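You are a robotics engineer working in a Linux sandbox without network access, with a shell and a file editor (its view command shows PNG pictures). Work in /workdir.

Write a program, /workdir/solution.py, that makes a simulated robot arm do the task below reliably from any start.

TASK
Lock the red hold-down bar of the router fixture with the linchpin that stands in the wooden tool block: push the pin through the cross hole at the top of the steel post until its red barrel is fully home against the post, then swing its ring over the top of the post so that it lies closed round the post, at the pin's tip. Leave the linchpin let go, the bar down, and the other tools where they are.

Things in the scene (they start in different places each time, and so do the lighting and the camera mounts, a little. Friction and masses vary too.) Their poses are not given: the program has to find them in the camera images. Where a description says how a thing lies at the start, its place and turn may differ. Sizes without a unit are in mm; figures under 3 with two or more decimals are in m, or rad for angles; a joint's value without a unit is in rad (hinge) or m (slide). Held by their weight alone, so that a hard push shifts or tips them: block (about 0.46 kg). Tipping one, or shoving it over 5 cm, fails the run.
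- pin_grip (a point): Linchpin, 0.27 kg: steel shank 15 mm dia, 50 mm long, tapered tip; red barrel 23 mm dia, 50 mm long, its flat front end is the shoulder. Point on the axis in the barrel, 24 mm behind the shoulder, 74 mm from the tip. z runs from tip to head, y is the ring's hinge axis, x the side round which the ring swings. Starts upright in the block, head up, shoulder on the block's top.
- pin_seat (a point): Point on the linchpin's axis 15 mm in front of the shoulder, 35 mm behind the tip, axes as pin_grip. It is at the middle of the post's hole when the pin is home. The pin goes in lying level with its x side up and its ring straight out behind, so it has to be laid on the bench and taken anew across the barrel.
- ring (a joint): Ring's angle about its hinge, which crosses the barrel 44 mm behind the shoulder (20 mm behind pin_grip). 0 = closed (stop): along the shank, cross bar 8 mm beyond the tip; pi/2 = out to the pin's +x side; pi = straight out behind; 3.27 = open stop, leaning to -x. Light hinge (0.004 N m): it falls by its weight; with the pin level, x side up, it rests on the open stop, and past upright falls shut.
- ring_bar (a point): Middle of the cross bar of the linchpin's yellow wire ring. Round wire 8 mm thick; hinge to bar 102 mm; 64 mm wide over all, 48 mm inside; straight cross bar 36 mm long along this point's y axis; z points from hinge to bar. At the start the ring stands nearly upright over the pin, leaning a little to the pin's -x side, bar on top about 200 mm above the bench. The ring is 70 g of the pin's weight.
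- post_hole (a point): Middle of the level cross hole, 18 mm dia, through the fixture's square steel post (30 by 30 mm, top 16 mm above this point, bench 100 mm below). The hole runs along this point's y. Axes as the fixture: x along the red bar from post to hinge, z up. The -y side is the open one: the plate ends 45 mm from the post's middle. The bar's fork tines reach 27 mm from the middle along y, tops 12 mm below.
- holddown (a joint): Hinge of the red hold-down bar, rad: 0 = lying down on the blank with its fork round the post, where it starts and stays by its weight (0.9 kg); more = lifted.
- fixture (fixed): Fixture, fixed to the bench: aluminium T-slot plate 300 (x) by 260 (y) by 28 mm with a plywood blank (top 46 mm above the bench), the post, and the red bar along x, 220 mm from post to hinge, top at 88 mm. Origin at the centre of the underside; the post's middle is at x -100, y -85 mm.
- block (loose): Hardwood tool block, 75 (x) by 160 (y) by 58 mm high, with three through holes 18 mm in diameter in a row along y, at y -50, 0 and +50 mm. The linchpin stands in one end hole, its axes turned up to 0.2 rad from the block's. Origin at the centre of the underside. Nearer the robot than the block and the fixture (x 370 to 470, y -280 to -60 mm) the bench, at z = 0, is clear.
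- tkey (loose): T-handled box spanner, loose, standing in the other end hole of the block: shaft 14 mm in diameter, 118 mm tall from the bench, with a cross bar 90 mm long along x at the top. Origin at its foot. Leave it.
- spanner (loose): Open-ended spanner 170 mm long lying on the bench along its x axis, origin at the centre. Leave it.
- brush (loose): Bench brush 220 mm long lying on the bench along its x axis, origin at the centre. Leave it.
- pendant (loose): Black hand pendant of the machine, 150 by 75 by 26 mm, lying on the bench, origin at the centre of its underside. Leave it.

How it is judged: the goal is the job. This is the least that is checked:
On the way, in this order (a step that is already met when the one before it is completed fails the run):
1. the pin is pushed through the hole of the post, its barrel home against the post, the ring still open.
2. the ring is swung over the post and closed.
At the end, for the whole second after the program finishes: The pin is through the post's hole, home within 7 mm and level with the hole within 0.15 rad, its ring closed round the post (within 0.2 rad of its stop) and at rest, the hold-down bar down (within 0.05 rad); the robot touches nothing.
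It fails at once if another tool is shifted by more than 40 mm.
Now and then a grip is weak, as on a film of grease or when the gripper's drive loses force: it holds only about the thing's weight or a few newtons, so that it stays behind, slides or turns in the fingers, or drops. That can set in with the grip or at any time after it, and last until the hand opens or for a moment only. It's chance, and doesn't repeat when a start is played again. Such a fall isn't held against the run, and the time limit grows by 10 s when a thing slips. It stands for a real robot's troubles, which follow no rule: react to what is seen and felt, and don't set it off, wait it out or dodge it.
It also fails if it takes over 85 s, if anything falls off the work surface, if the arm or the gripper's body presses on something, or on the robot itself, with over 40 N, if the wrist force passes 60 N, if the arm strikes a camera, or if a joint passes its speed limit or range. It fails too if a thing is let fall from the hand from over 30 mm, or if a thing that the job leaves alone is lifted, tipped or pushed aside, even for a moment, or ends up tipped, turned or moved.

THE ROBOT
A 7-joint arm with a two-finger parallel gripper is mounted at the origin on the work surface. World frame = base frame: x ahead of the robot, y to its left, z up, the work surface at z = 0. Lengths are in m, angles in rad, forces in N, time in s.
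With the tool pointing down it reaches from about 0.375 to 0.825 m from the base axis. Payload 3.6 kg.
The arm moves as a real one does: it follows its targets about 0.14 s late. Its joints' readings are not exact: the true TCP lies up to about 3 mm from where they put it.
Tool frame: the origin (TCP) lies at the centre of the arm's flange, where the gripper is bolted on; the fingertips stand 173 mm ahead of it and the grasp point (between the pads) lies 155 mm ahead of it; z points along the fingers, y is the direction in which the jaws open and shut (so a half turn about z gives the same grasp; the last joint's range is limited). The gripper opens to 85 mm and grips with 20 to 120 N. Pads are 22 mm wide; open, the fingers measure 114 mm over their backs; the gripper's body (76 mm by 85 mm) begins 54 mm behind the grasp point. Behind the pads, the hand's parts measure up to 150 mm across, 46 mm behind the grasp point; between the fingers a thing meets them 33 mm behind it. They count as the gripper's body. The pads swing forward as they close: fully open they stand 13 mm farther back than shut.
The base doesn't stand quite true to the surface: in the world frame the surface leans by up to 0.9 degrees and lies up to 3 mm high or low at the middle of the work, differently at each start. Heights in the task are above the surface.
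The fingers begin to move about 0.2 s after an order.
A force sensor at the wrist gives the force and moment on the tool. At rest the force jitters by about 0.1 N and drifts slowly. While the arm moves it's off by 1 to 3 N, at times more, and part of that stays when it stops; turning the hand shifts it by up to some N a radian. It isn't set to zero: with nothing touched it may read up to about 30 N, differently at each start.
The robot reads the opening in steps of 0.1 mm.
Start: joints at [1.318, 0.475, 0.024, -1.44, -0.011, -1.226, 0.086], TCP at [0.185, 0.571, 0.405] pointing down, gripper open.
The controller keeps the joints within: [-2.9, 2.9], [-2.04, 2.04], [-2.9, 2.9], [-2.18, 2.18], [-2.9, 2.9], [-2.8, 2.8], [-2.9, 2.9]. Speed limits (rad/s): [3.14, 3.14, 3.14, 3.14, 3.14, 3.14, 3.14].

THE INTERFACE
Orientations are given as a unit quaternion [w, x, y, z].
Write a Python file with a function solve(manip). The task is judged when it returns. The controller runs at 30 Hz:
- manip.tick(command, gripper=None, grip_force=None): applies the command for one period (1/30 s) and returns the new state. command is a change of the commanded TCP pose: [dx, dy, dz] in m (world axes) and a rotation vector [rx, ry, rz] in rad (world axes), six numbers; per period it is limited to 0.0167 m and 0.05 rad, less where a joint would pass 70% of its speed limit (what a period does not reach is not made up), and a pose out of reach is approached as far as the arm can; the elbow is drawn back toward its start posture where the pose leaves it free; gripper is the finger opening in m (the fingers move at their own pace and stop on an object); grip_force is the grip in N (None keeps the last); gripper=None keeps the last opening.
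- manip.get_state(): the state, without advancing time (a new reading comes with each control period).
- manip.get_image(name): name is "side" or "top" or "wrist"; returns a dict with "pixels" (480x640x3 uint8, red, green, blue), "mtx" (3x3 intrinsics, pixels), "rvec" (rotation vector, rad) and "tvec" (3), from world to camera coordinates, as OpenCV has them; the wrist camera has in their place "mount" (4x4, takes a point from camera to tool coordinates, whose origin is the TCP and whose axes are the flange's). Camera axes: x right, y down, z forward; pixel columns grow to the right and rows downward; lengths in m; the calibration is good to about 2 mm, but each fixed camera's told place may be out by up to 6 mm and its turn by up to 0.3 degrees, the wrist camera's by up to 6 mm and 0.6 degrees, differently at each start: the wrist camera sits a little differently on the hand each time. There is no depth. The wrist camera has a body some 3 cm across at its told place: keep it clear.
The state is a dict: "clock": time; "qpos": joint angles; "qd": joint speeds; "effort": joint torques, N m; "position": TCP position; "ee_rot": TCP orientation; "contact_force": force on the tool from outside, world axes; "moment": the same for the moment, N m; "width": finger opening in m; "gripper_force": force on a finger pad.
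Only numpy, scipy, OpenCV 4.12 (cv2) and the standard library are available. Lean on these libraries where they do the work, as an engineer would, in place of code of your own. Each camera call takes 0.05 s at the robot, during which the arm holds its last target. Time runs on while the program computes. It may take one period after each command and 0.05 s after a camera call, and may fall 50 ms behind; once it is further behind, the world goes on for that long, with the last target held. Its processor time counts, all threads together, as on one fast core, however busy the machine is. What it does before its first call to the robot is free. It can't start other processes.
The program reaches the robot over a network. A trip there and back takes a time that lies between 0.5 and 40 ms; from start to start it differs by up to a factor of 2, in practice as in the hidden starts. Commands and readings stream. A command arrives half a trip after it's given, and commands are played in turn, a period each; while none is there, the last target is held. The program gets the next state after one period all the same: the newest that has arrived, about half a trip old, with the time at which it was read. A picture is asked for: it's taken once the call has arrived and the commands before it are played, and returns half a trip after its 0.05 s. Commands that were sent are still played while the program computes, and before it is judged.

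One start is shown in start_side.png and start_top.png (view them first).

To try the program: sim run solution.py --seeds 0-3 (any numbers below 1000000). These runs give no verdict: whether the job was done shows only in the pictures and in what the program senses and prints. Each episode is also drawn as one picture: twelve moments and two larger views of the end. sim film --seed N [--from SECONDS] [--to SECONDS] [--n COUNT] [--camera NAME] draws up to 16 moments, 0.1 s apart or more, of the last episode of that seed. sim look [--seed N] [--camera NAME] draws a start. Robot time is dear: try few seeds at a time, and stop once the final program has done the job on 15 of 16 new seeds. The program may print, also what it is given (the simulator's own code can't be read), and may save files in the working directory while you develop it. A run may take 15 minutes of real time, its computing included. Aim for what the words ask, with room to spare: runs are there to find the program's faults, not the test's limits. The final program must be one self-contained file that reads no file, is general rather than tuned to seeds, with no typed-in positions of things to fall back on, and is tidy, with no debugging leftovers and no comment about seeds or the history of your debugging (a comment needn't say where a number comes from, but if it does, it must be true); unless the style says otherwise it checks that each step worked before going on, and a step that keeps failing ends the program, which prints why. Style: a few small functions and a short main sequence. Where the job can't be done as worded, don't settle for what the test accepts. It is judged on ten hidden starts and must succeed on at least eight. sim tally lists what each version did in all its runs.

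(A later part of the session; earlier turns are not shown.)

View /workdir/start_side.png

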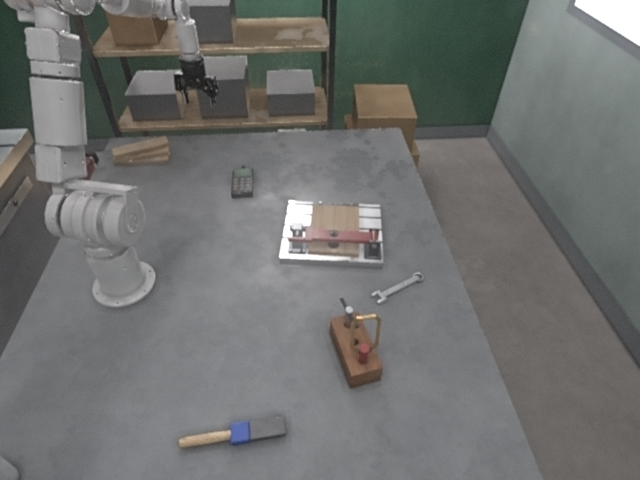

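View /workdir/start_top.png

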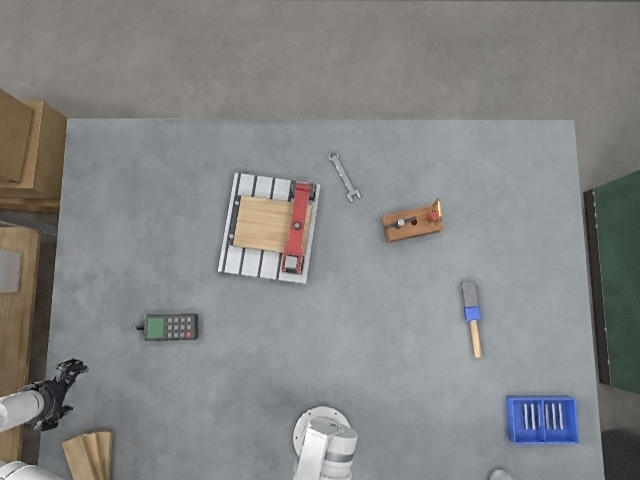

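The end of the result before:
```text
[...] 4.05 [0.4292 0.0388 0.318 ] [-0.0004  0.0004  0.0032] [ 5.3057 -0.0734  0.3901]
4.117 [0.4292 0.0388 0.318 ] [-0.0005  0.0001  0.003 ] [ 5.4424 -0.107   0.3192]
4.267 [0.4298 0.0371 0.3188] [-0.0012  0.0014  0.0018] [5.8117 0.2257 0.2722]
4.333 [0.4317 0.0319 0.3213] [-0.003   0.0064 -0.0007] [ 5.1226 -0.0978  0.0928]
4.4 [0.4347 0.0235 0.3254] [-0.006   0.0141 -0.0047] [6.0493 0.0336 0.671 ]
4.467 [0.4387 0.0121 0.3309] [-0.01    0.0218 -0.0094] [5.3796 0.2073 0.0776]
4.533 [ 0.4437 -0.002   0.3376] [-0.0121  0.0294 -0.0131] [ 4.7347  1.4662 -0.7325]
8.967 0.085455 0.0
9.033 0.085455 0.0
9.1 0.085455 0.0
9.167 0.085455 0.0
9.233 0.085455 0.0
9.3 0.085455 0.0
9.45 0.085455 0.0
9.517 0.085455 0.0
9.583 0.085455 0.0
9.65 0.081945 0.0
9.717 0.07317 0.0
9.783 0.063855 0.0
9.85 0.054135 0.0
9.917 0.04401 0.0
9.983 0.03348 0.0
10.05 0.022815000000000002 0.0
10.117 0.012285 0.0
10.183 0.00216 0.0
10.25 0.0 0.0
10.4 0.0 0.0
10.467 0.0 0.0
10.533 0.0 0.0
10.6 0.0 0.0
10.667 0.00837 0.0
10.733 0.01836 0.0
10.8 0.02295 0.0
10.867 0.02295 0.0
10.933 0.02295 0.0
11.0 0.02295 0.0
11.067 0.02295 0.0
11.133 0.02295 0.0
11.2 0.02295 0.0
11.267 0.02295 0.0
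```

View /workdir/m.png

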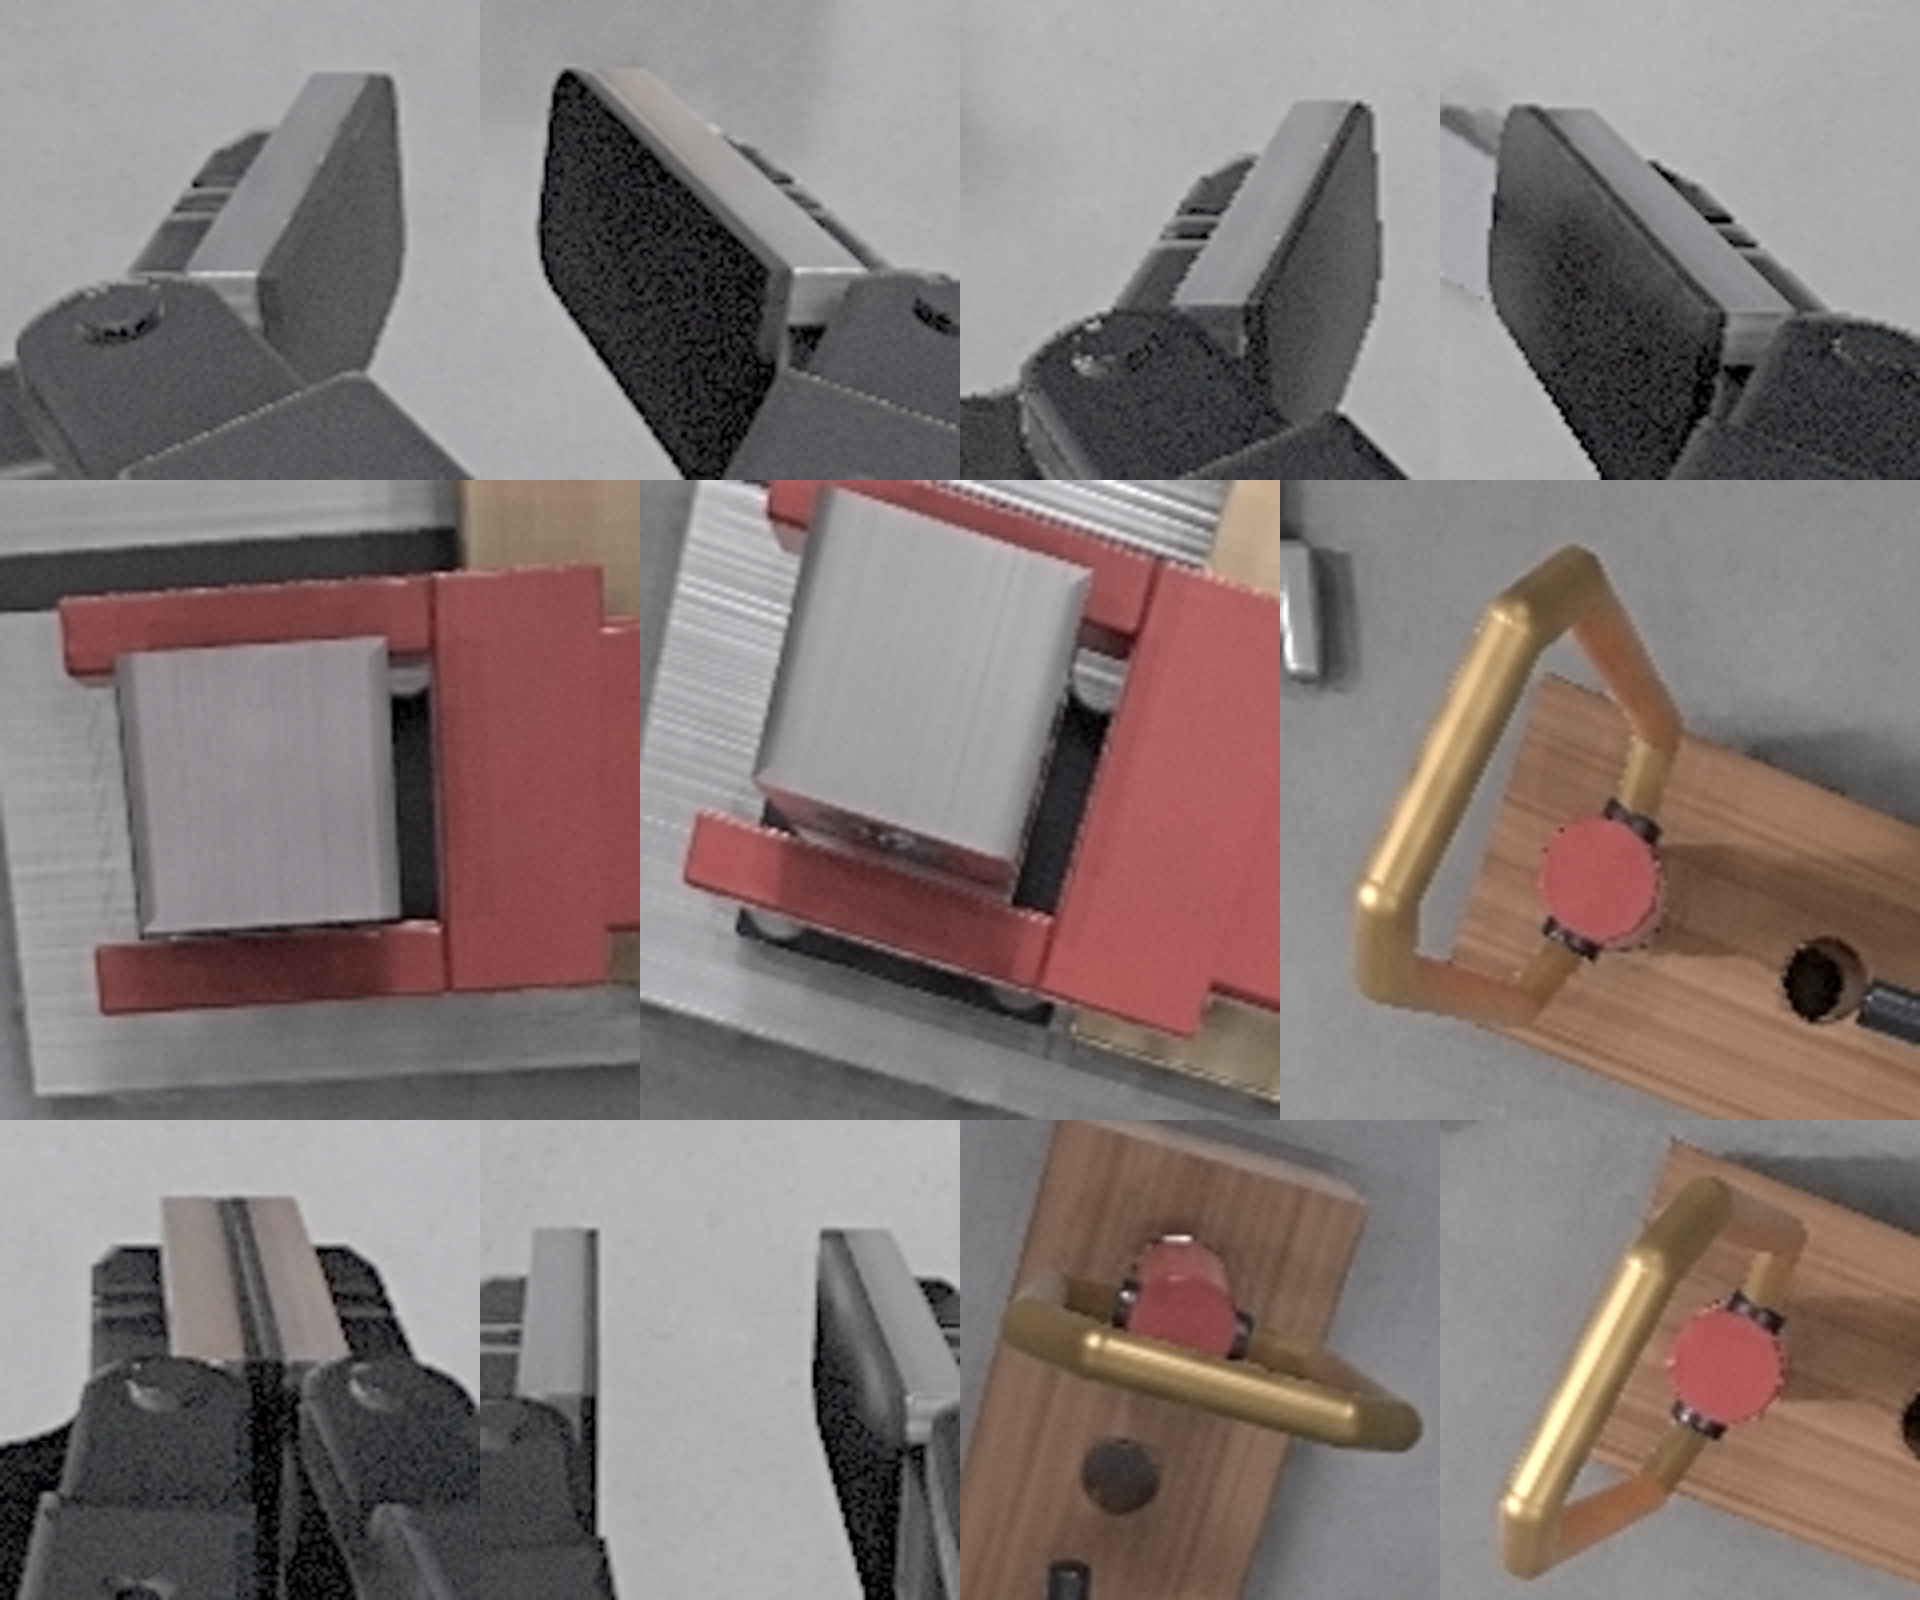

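```bash
cd /workdir; cat > vis.py <<'E'
import itertools

import cv2
import numpy as np
from scipy.optimize import least_squares
from scipy.spatial.transform import Rotation as Rot

MM = 1e-3
UP = np.array([0.0, 0.0, 1.0])


def pose(position=(0, 0, 0), rotation=Rot.identity()):
    T = np.eye(4)
    T[:3, :3], T[:3, 3] = rotation.as_matrix(), position
    return T


def carry(T, points):
    """Points taken through the transform T."""
    return np.asarray(points) @ T[:3, :3].T + T[:3, 3]


def nudged(T, step):
    """T shifted by step[:3] and turned by step[3:6], in its own axes."""
    D = np.eye(4)
    D[:3, :3], D[:3, 3] = cv2.Rodrigues(np.array(step[3:6], float))[0], step[:3]
    return T @ D


def turn(axes, angles):
    return Rot.from_euler(axes, angles)


def heading(v):
    return np.arctan2(v[1], v[0])


def level(angle):
    return np.array([np.cos(angle), np.sin(angle), 0.0])


def wrap(angle):
    return (angle + np.pi) % (2 * np.pi) - np.pi


class View:
    """A picture with the pose of its camera."""

    def __init__(self, image, camera):
        self.rgb = cv2.GaussianBlur(image["pixels"], (0, 0), 0.7).astype(np.float32)
        self.K, self.camera = np.array(image["mtx"]), camera

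    def project(self, points):
        p = (points - self.camera[:3, 3]) @ self.camera[:3, :3] @ self.K.T
        return p[..., :2] / np.maximum(p[..., 2:], 1e-3)

    def on_plane(self, pixels, z):
        rays = np.c_[pixels, np.ones(len(pixels))] @ (self.camera[:3, :3] @ np.linalg.inv(self.K)).T
        return self.camera[:3, 3] + rays * (z - self.camera[2, 3]) / rays[:, 2:]

    def colour(self, name):
        hue, sat, val = cv2.split(cv2.cvtColor(self.rgb, cv2.COLOR_RGB2HSV))
        middle, spread, least = {"red": (358, 12, 0.33), "yellow": (43, 10, 0.38), "wood": (23, 10, 0.38)}[name]
        return ((abs((hue - middle + 180) % 360 - 180) < spread) & (sat > least) & (val > 35)).astype(np.uint8)


def sample(image, pixels):
    return cv2.remap(image, pixels.astype(np.float32), None, cv2.INTER_LINEAR)


def edges(*lines, radius=0.0, step=3.0):
    """Rows of (point, direction, signed radius) along polylines given in mm.

    With a radius the line is the axis of a rod, which shows two outlines."""
    rows = []
    for line in lines:
        for a, b in itertools.pairwise(np.array(line, float)):
            length = np.linalg.norm(b - a)
            n = max(2, round(length / step))
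            for u, r in itertools.product((np.arange(n) + 0.5) / n, {radius, -radius}):
                rows.append([*(a + u * (b - a)) * MM, *(b - a) / length, r * MM])
    return np.array(rows)


def placed(T, rows):
    return np.c_[carry(T, rows[:, :3]), rows[:, 3:6] @ T[:3, :3].T, rows[:, 6]]


def outline(view, rows):
    """The points of a model that a view shows as edges."""
    side = np.cross(rows[:, 3:6], rows[:, :3] - view.camera[:3, 3])
    return rows[:, :3] + side * rows[:, 6:] / np.linalg.norm(side, axis=1, keepdims=True)


def nearest_edges(view, rows, reach):
    """For each model point: its normal, the strongest edge along that normal, and whether there is one."""
    points = outline(view, rows)
    pixels = view.project(points)
    along = view.project(points + rows[:, 3:6] * MM) - pixels
    normals = along[:, ::-1] * [1, -1] / np.linalg.norm(along, axis=1, keepdims=True)
    offsets = np.arange(-reach - 1, reach + 1.1, 0.5)
    profile = sample(view.rgb, pixels[:, None] + offsets[:, None] * normals[:, None])
    slope = np.linalg.norm(profile[:, 2:] - profile[:, :-2], axis=2)
    offsets = offsets[1:-1]
    peaks = (slope[:, 1:-1] >= slope[:, :-2]) & (slope[:, 1:-1] > slope[:, 2:]) & (slope[:, 1:-1] > 6)
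    best = 1 + np.argmax(peaks * np.sqrt(slope[:, 1:-1]) / (1 + (offsets[1:-1] / reach) ** 2), axis=1)
    a, b, c = (slope[np.arange(len(best)), best + k] for k in (-1, 0, 1))
    shift = offsets[best] + 0.25 * (c - a) / np.maximum(2 * b - a - c, 1e-3)
    inside = np.all((pixels > reach + 2) & (pixels < np.array(view.rgb.shape[1::-1]) - reach - 3), axis=1)
    return normals, pixels + shift[:, None] * normals, peaks.any(axis=1) & inside


def fit_edges(model, spread, views, reaches=(6, 4, 2.5, 2)):
    """Parameters (zero at first, each about `spread` off) that lay model(x) on the edges in the views.

    Also returns the share of the model's points that lie on an edge."""
    spread = np.array(spread, float)
    x = np.zeros(len(spread))
    for reach in reaches:
        found = [nearest_edges(v, model(x * spread), reach) for v in views]

        def misses(x):
            rows = model(x * spread)
            return np.concatenate([np.sum((v.project(outline(v, rows)) - at) * n, axis=1)[ok]
                                   for v, (n, at, ok) in zip(views, found)])

        x = least_squares(lambda x: np.r_[misses(x), x], x, loss="cauchy", f_scale=reach / 3, max_nfev=6).x
    return x * spread, np.sum(abs(misses(x)) < 1.2) / sum(len(f[2]) for f in found)
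E
cat > t3.py <<'E'
from vis import *
import pickle,glob,time
np.set_printoptions(precision=2,suppress=True,linewidth=200)
def hand(s): return pose(s['position'],Rot.from_quat(s['ee_rot'],scalar_first=True))
def pads(w,zt):
    L=[]
    for s in(1,-1):
        y=s*w/2
        L+=[[(11,y+s,zt),(11,y+s*7,zt)],[(8,y,zt),(-9,y,zt)],[(-11,y,zt-3),(-11,y,zt-20)],[(11,y+s*7.5,zt-1),(11,y+s*7.5,zt-12)]]
    return edges(*L,step=1)
def draw(v,rows,box,k=5):
    x,y,w,h=box
    im=cv2.resize(v.rgb[y:y+h,x:x+w,::-1].astype(np.uint8),None,fx=k,fy=k,interpolation=cv2.INTER_CUBIC)
    im=(255*(im/255.)**.7).astype(np.uint8)
    for p in v.project(outline(v,rows)): cv2.circle(im,tuple(np.round((p-[x,y]+.5)*k-.5).astype(int).tolist()),1,(0,255,0),-1)
    return im
def calib(ims):
    M=ims[0]['mount']; views=[View(i,M) for i in ims]; P=pads(85.4,160)
    dark=np.median([v.rgb.mean(2) for v in views],0).astype(np.float32)
    g=cv2.GaussianBlur(np.sqrt(cv2.magnitude(cv2.Sobel(dark,-1,1,0),cv2.Sobel(dark,-1,0,1))),(0,0),1.5)
    G=np.mgrid[-8:8.1,-8:8.1,-8:8.1:2].reshape(3,-1).T*MM
    d=G[sample(g,views[0].project(P[:,:3]+G[:,None])).mean(1).argmax()]
    x,q=fit_edges(lambda x:placed(pose(d+x),P),[3*MM]*3,views,(3,2,2))
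    return pose(-d-x)@M,d+x,d,q,views
if __name__=='__main__':
  out=[]
  for f in sorted(glob.glob('d/e1*')):
    top,side,L,T=pickle.load(open(f,'rb'))
    for sel in ([0],[1],[2],[3],[4],[5],[0,1,2,3]):
        t=time.time();M,x,d,q,views=calib([L[i][1] for i in sel]); print(sel,x/MM,d/MM,q,time.time()-t)
    r=placed(pose(x),pads(85.4,160))
    v7=View(L[7][1],M);v6=View(L[6][1],M)
    out.append(np.hstack([draw(views[1],r,(180,285,90,100)),draw(views[1],r,(450,285,90,100)),draw(v7,pads(23,172),(300,270,110,100)),draw(v6,pads(0,173),(310,270,90,100))]))
  cv2.imwrite('m.png',np.vstack(out))
  for f in sorted(glob.glob('d/start*')):
    s,D=pickle.load(open(f,'rb')); M,x,d,q,views=calib([D['wrist']]); print(x/MM,q)
E
python3 t3.py
```

View /workdir/m.png

```text
[0] [ 0.18  1.16 -1.95] [ 0.  1. -2.] 0.7745098039215687 0.046628475189208984
[1] [ 0.34  1.18 -1.95] [ 0.  1. -2.] 0.696078431372549 0.03746175765991211
[2] [-0.48  1.14 -2.04] [ 0.  1. -2.] 0.5784313725490197 0.03200340270996094
[3] [-0.42  1.13 -2.04] [ 0.  1. -2.] 0.5588235294117647 0.0315091609954834
[4] [ 0.49  1.18 -2.04] [ 0.  1. -2.] 0.7647058823529411 0.03432130813598633
[5] [-0.35  1.12 -2.1 ] [ 0.  1. -2.] 0.5882352941176471 0.03614377975463867
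[0, 1, 2, 3] [ 0.33  1.17 -2.  ] [ 0.  1. -2.] 0.6813725490196079 0.08556699752807617
[0] [-5.5   1.94  1.14] [-6.  2.  2.] 0.7745098039215687 0.04517793655395508
[1] [-5.49  1.91  1.08] [-5.  2.  0.] 0.7549019607843137 0.030524730682373047
[2] [-5.78  1.85  1.08] [-5.  2.  2.] 0.6176470588235294 0.032486677169799805
[3] [-5.73  1.88  1.14] [-5.  2.  2.] 0.6568627450980392 0.030852317810058594
[4] [-5.77  1.93  1.19] [-5.  2.  0.] 0.7352941176470589 0.030239105224609375
[5] [-5.8   1.94  1.18] [-5.  2.  0.] 0.7745098039215687 0.027293920516967773
[0, 1, 2, 3] [-5.56  1.91  1.13] [-5.  2.  2.] 0.7549019607843137 0.06976604461669922
[-5.5   1.94  1.14] 0.7745098039215687
[-3.41  2.83 -1.02] 0.7549019607843137
[-2.69 -3.12 -0.5 ] 0.7647058823529411
```

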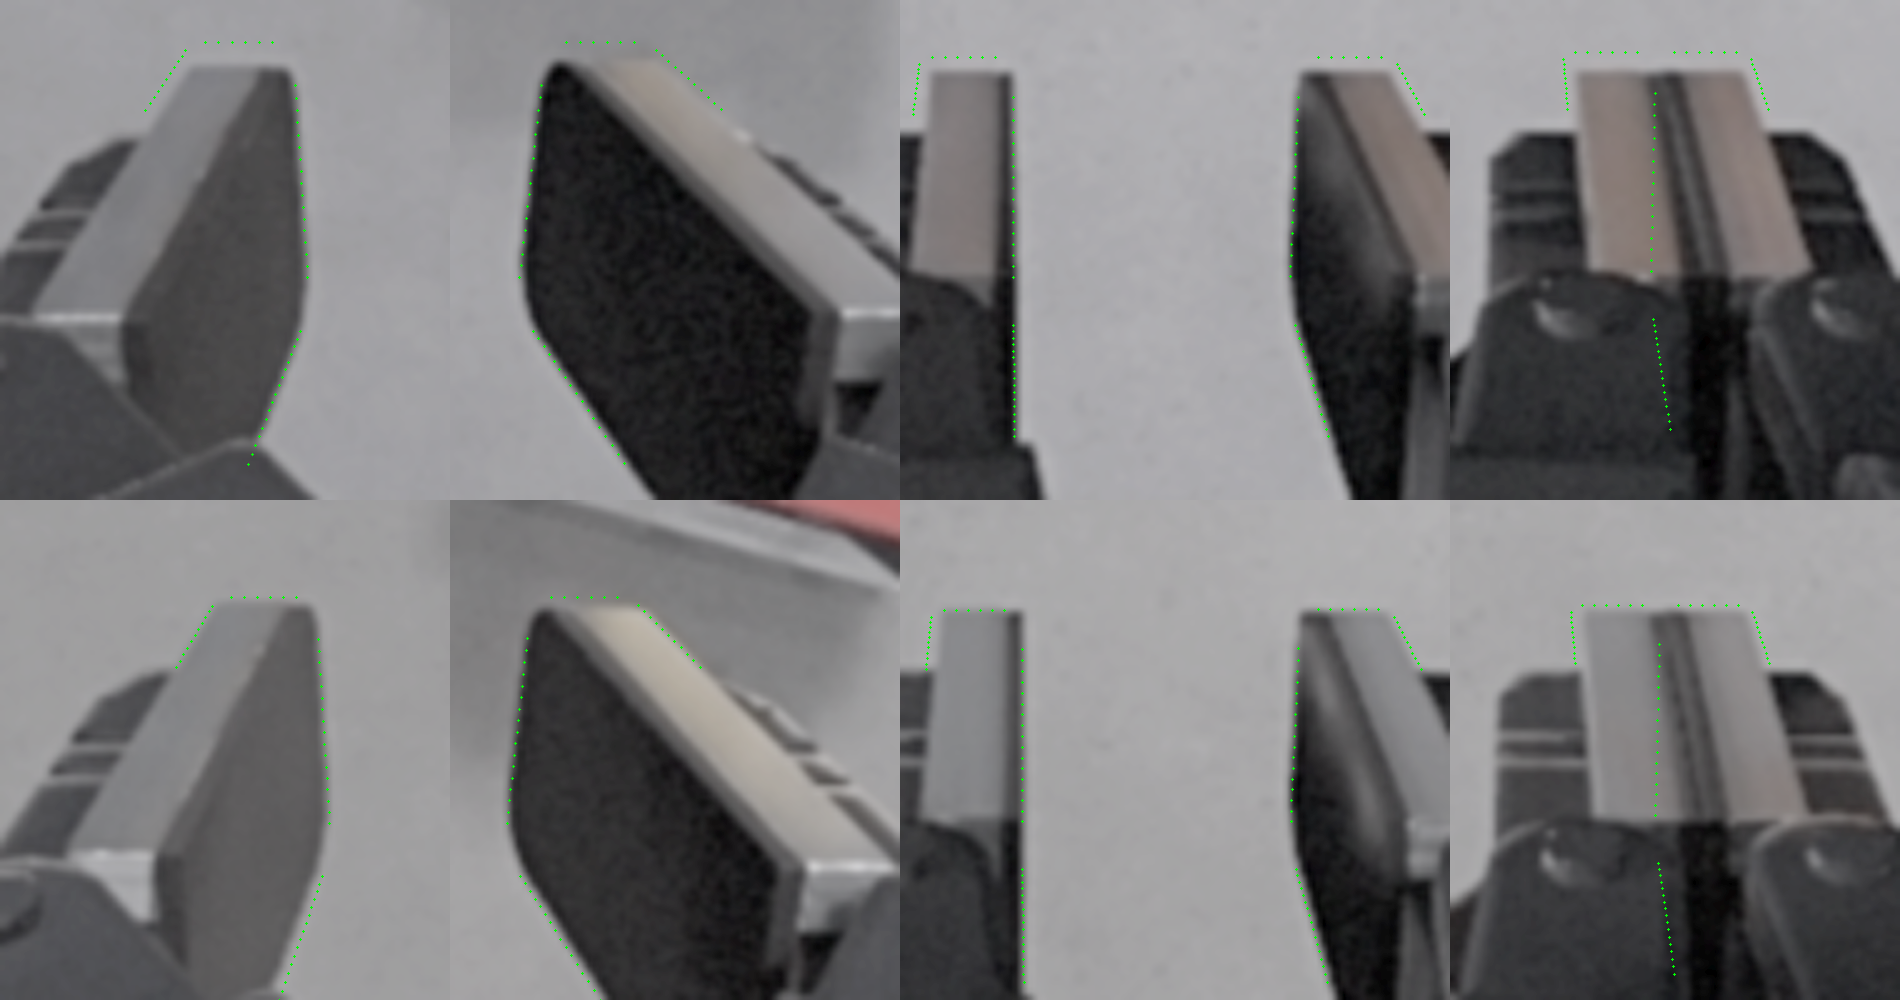

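```bash
cd /workdir; cat > t4.py <<'E'
from t3 import *
def pads2(w,zt,p):
    L=[]
    xr,th,zi=p
    for s in(1,-1):
        y=s*w/2
        L+=[[(11,y+s,zt),(11,y+s*6,zt)],[(8,y,zt+zi),(-8,y,zt+zi)],[(xr,y,zt-4),(xr,y,zt-17)],[(11,y+s*th,zt-1),(11,y+s*th,zt-11)]]
    return edges(*L,step=1)
out=[]
for f,d in zip(sorted(glob.glob('d/e1*')),([-1.5,1.1,-2],[-6,1.9,1.1])):
    top,side,L,T=pickle.load(open(f,'rb')); M=L[0][1]['mount']; d=np.array(d)*MM
    views=[View(l[1],M) for l in L[:6]]
    p0=np.array([-10,6.7,0])
    mod=lambda x:placed(pose(d+x[:3]),pads2(85.4,160,p0+x[3:]))
    x,q=fit_edges(mod,[3*MM]*3+[1,1,1e-3],views,(3,2,2,1.5)); print((d+x[:3])/MM,p0+x[3:],q)
    M2=pose(-d-x[:3])@M
    v7=View(L[7][1],M2);v6=View(L[6][1],M2)
    y,q=fit_edges(lambda y:placed(pose(y),pads2(22.95,172,p0+x[3:])),[3*MM]*3,[v7],(3,2,2));print(y/MM,q)
    r=mod(x)
    out.append(np.hstack([draw(views[1],r,(180,285,90,100)),draw(views[1],r,(450,285,90,100)),draw(v7,pads2(23,172,p0+x[3:]),(300,270,110,100)),draw(v6,pads2(0,173,p0+x[3:]),(310,270,90,100))]))
    # back-project for fork geometry
    v=View(L[2][1],hand(L[2][0])@M2)
    if d[2]<0:
        px=lambda P:np.array(P)/4+[235,40-120]-.375
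        post=v.on_plane(px([(117,655),(385,637),(400,918),(142,935)]),.116); c=post.mean(0); print(c,np.linalg.norm(post-np.roll(post,1,0),axis=1)/MM)
        a=heading(post[1]+post[2]-post[0]-post[3]); Ti=np.linalg.inv(pose(c*[1,1,0],turn('z',a)))
        print(carry(Ti,v.on_plane(px([(60,600),(435,575),(600,567),(602,628),(610,930),(608,985),(447,990),(102,1015),(97,948),(440,925),(68,670),(430,650)]),.088))/MM)
        print(carry(Ti,v.on_plane([(640,59),(640,139),(515,104)],.088))/MM)
cv2.imwrite('m.png',np.vstack(out))
E
python3 t4.py
```

View /workdir/m.png

```text
[-1.42  1.19 -2.03] [-9.14  7.59  0.  ] 0.8901515151515151
[-0.32  0.18  2.15] 0.8863636363636364
[0.41 0.12 0.12] [29.54 29.03 29.51 29.28]
[[-24.51  25.72  88.  ]
 [ 22.29  25.66  88.  ]
 [ 42.79  25.29  88.  ]
 [ 42.91  18.26  88.  ]
 [ 43.28 -18.71  88.  ]
 [ 42.89 -25.83  88.  ]
 [ 21.45 -25.11  88.  ]
 [-24.71 -25.45  88.  ]
 [-24.44 -16.71  88.  ]
 [ 20.92 -16.64  88.  ]
 [-24.42  17.57  88.  ]
 [ 21.24  17.05  88.  ]]
[[169.85  18.45  88.  ]
 [176.05 -20.45  88.  ]
 [109.08   1.12  88.  ]]
[-5.88  1.82  1.17] [-9.77  7.51  0.  ] 0.9621212121212122
[-0.47  0.21  1.65] 0.8863636363636364
```

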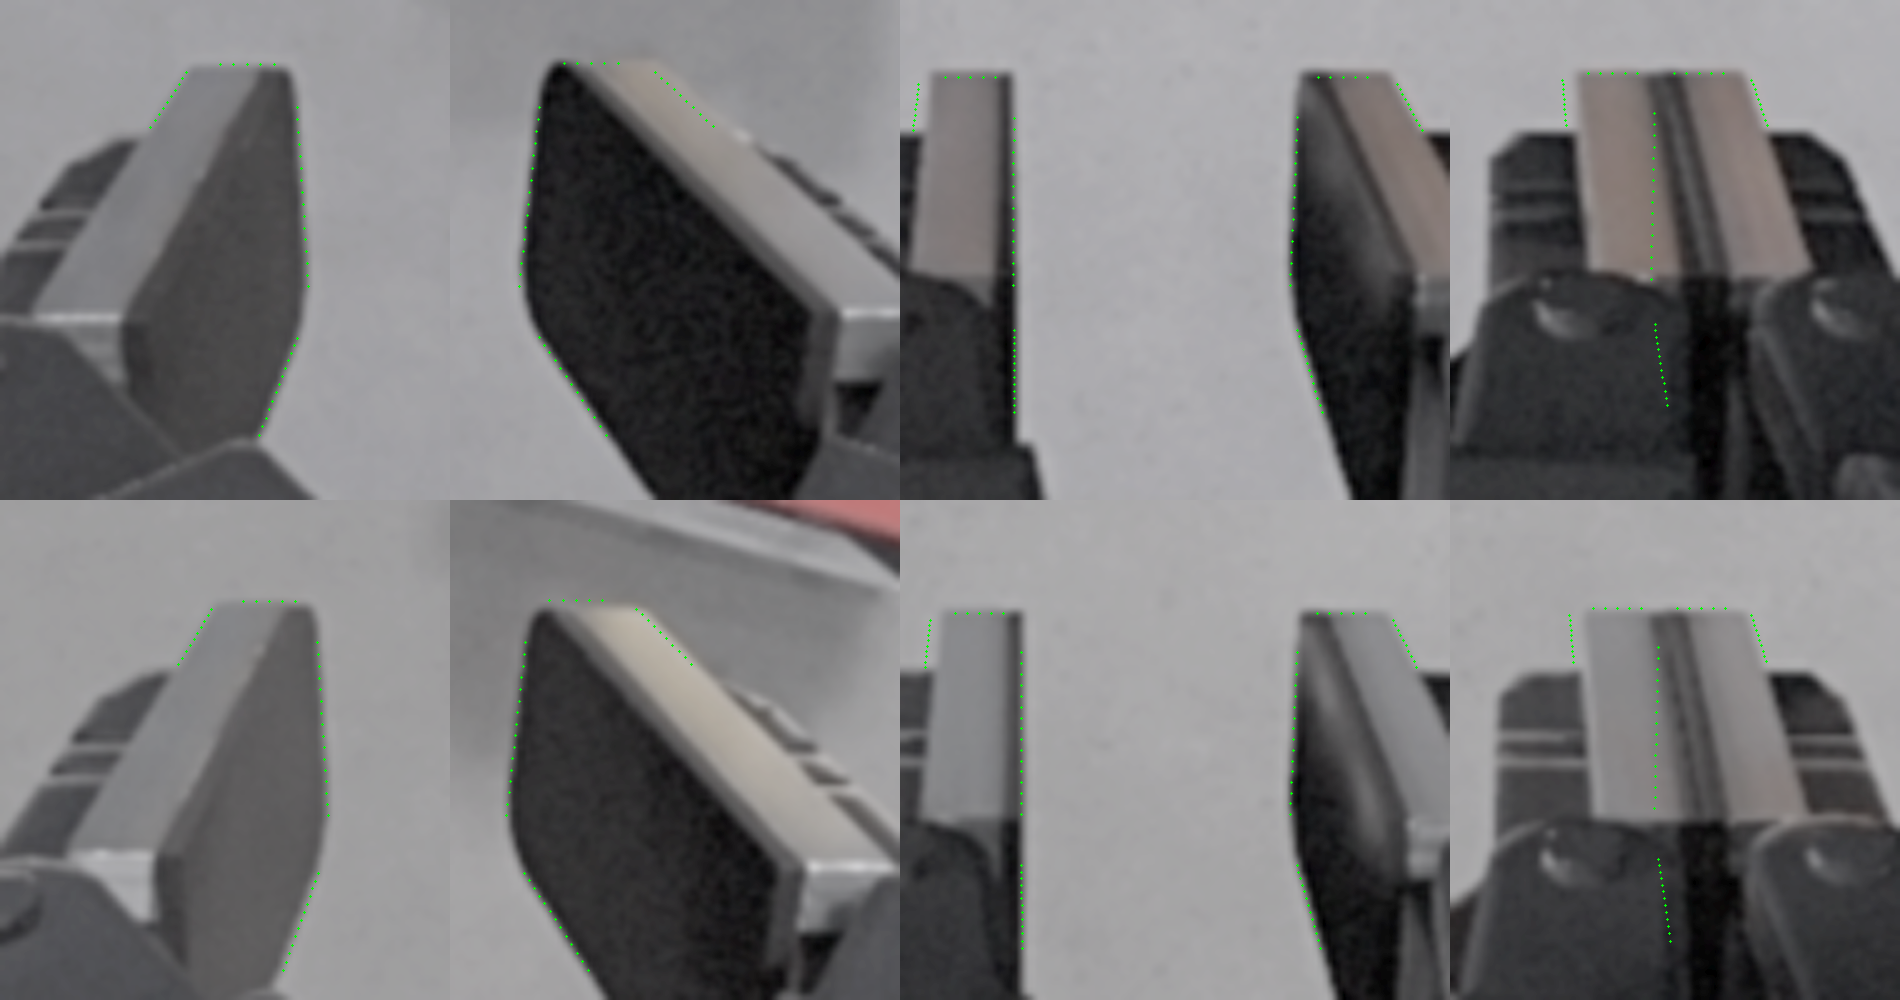

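```bash
cd /workdir; cat >> vis.py <<'E'


def mirrored(*lines):
    """Polylines together with their mirror images in y."""
    return [np.array(line) * [1, s, 1] for line in lines for s in (1, -1)]


def circle(radius, z):
    a = np.linspace(0, 2 * np.pi, 13)
    return np.c_[1.02 * radius * np.cos(a), 1.02 * radius * np.sin(a), np.full(13, z)]


PADS = edges(*mirrored([(11, 43.5, 160), (11, 49.5, 160)], [(8, 42.7, 160), (-8, 42.7, 160)],
                       [(-9.5, 42.7, 156), (-9.5, 42.7, 143)], [(11, 50.2, 159), (11, 50.2, 149)]), step=1)
RING = edges(*mirrored([(0, 17, 0), (0, 24, 0)], [(0, 28, 5), (0, 28, 90)],
                       [(0, 26, 94), (0, 20, 100)], [(0, 17, 102), (0, 0, 102)]), radius=4, step=4)
BARREL = edges([(0, 0, -23), (0, 0, 13)], radius=11.5, step=2)
HEAD = edges(circle(11.5, 26))
SHANK = edges([(0, 0, -27), (0, 0, -62)], radius=7.5, step=2)
OPEN = 3.27


def ring_frame(angle):
    return pose((0, 0, 0.020), turn("y", np.pi - angle))


def best_place(view, layers, turns, shifts):
    """The turn and the shift that put each layer's points on its colour map, and their score."""
    best = (-1, None)
    for R in turns:
        score = sum(sample(image, view.project(points @ R.T + shifts[:, None])).mean(axis=1) for image, points in layers)
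        k = score.argmax()
        if score[k] > best[0]:
            best = score[k], pose(shifts[k], Rot.from_matrix(R))
    return best[1], best[0] / len(layers)


def grid(*axes):
    return np.stack(np.meshgrid(*axes, indexing="ij"), -1).reshape(-1, len(axes))


def soft(mask, sigma):
    return cv2.GaussianBlur(mask.astype(np.float32), (0, 0), sigma)
E
cat > t5.py <<'E'
from t3 import *
from vis import *
def calibrate(ims):
    M=ims[0]['mount']; views=[View(i,M) for i in ims]
    gray=np.median([v.rgb.mean(2) for v in views],0).astype(np.float32)
    g=soft(np.sqrt(cv2.magnitude(cv2.Sobel(gray,-1,1,0),cv2.Sobel(gray,-1,0,1))),1)
    T,_=best_place(views[0],[(g,PADS[:,:3])],[np.eye(3)],grid(np.arange(-9,9,.5),np.arange(-9,9,.5),np.arange(-8,9,2))*MM)
    x,q=fit_edges(lambda x:placed(nudged(T,x),PADS),[2*MM]*3+[1e-5,1e-5,.005],views,(3,2,2))
    T=nudged(T,x); print('cal',T[:3,3]/MM,x[5]*57,q)
    return np.linalg.inv(T)@M
def fork(p):
    yo,xe,xc,yb,yi=p
    return edges(*mirrored([(-15,0,16),(-15,14,16)],[(15,0,16),(15,14,16)],[(-13,15,16),(13,15,16)],[(xe,yi+1,-12),(xe,yo,-12),(xc,yo,-12),(xc,yb+1,-12)],[(xc+3,yb,-12),(150,yb,-12)]),step=2)
out=[]
for f,g in zip(sorted(glob.glob('d/e1*')),(0,1)):
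    top,side,L,T=pickle.load(open(f,'rb'))
    M=calibrate([l[1] for l in L[:4]])
    V=[View(l[1],hand(l[0])@M) for l in L]
    p0=np.array([26,-25,44,19,17.]); 
    v=V[2]
    red=v.on_plane(np.argwhere(v.colour('red'))[:,::-1],.088); c=red.mean(0); ax=np.linalg.svd(red-c,full_matrices=False)[2][0]; ax*=np.sign(ax[0])
    c=c+ax*(np.percentile((red-c)@ax,.3)+.025); c[2]=.1
    T0=pose(c,turn('z',heading(ax)))
    for vs in([V[2]],[V[1]],V[1:3]):
        mod=lambda x:placed(nudged(T0,x),fork(p0+x[6:]))
        x,q=fit_edges(mod,[3*MM]*3+[.003,.003,.03]+[1]*5,vs,(8,4,2.5,2,2)); print(nudged(T0,x)[:3,3]/MM,heading(nudged(T0,x)[:3,0])*57,p0+x[6:],q)
    row=[draw(V[2],mod(x),(235,0,250,200),3),draw(V[1],mod(x),(260,130,150,150),4)]
    # pin
    for i in (3,4,5):
        v=V[i]; t=time.time()
        r=v.colour('red'); n,l,st,cen=cv2.connectedComponentsWithStats(r); k=[j for j in range(1,n) if st[j,4]>30 and abs(cen[j,0]-320)<150][0]
        c=v.on_plane([cen[k]],.104)[0]; c[2]=.082
        layers=[(soft(v.colour('yellow'),2),placed(ring_frame(OPEN),RING)[::4,:3]),(soft(r,2),np.r_[HEAD[::3,:3]*[.7,.7,1]])]
        T,sc=best_place(v,layers,turn('z',np.arange(0,6.28,.1)).as_matrix(),c+grid(np.arange(-12,13,2),np.arange(-12,13,2),[0])*MM)
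        def mod(x):
            P=nudged(T,x); return np.r_[placed(P,HEAD),placed(P@ring_frame(OPEN+x[6]),RING)]
        x,q=fit_edges(mod,[3*MM]*3+[.01,.01,.05,.01],[v]); P=nudged(T,x)
        print('pin',sc,P[:3,3]/MM,heading(P[:3,0])*57,carry(P@ring_frame(OPEN+x[6]),[0,0,.102])/MM,q,time.time()-t)
        u=v.project(P[:3,3]).astype(int)
        row.append(cv2.resize(draw(v,mod(x),(u[0]-75,max(0,u[1]-90),150,180),3),(200*5//6*3,600)))
    out.append(np.hstack(row))
cv2.imwrite('m.png',np.vstack(out))
E
python3 t5.py
```

View /workdir/m.png

```text
cal [-1.18  1.13 -2.13] -0.26287674580024206 0.9416666666666667
Traceback (most recent call last):
  File "/workdir/t5.py", line 26, in <module>
    x,q=fit_edges(mod,[3*MM]*3+[.003,.003,.03]+[1]*5,vs,(8,4,2.5,2,2)); print(nudged(T0,x)[:3,3]/MM,heading(nudged(T0,x)[:3,0])*57,p0+x[6:],q)
        ~~~~~~~~~^^^^^^^^^^^^^^^^^^^^^^^^^^^^^^^^^^^^^^^^^^^^^^^^^^^^^
  File "/workdir/vis.py", line 127, in fit_edges
    x = least_squares(lambda x: np.r_[misses(x), x], x, loss="cauchy", f_scale=reach / 3, max_nfev=6).x
        ~~~~~~~~~~~~~^^^^^^^^^^^^^^^^^^^^^^^^^^^^^^^^^^^^^^^^^^^^^^^^^^^^^^^^^^^^^^^^^^^^^^^^^^^^^^^^
  File "/workdir/vis.py", line 127, in <lambda>
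    x = least_squares(lambda x: np.r_[misses(x), x], x, loss="cauchy", f_scale=reach / 3, max_nfev=6).x
                                      ~~~~~~^^^
  File "/workdir/vis.py", line 124, in misses
    return np.concatenate([np.sum((v.project(outline(v, rows)) - at) * n, axis=1)[ok]
                                   ~~~~~~~~~~~~~~~~~~~~~~~~~~~~^~~~
ValueError: operands could not be broadcast together with shapes (242,2) (240,2)
```

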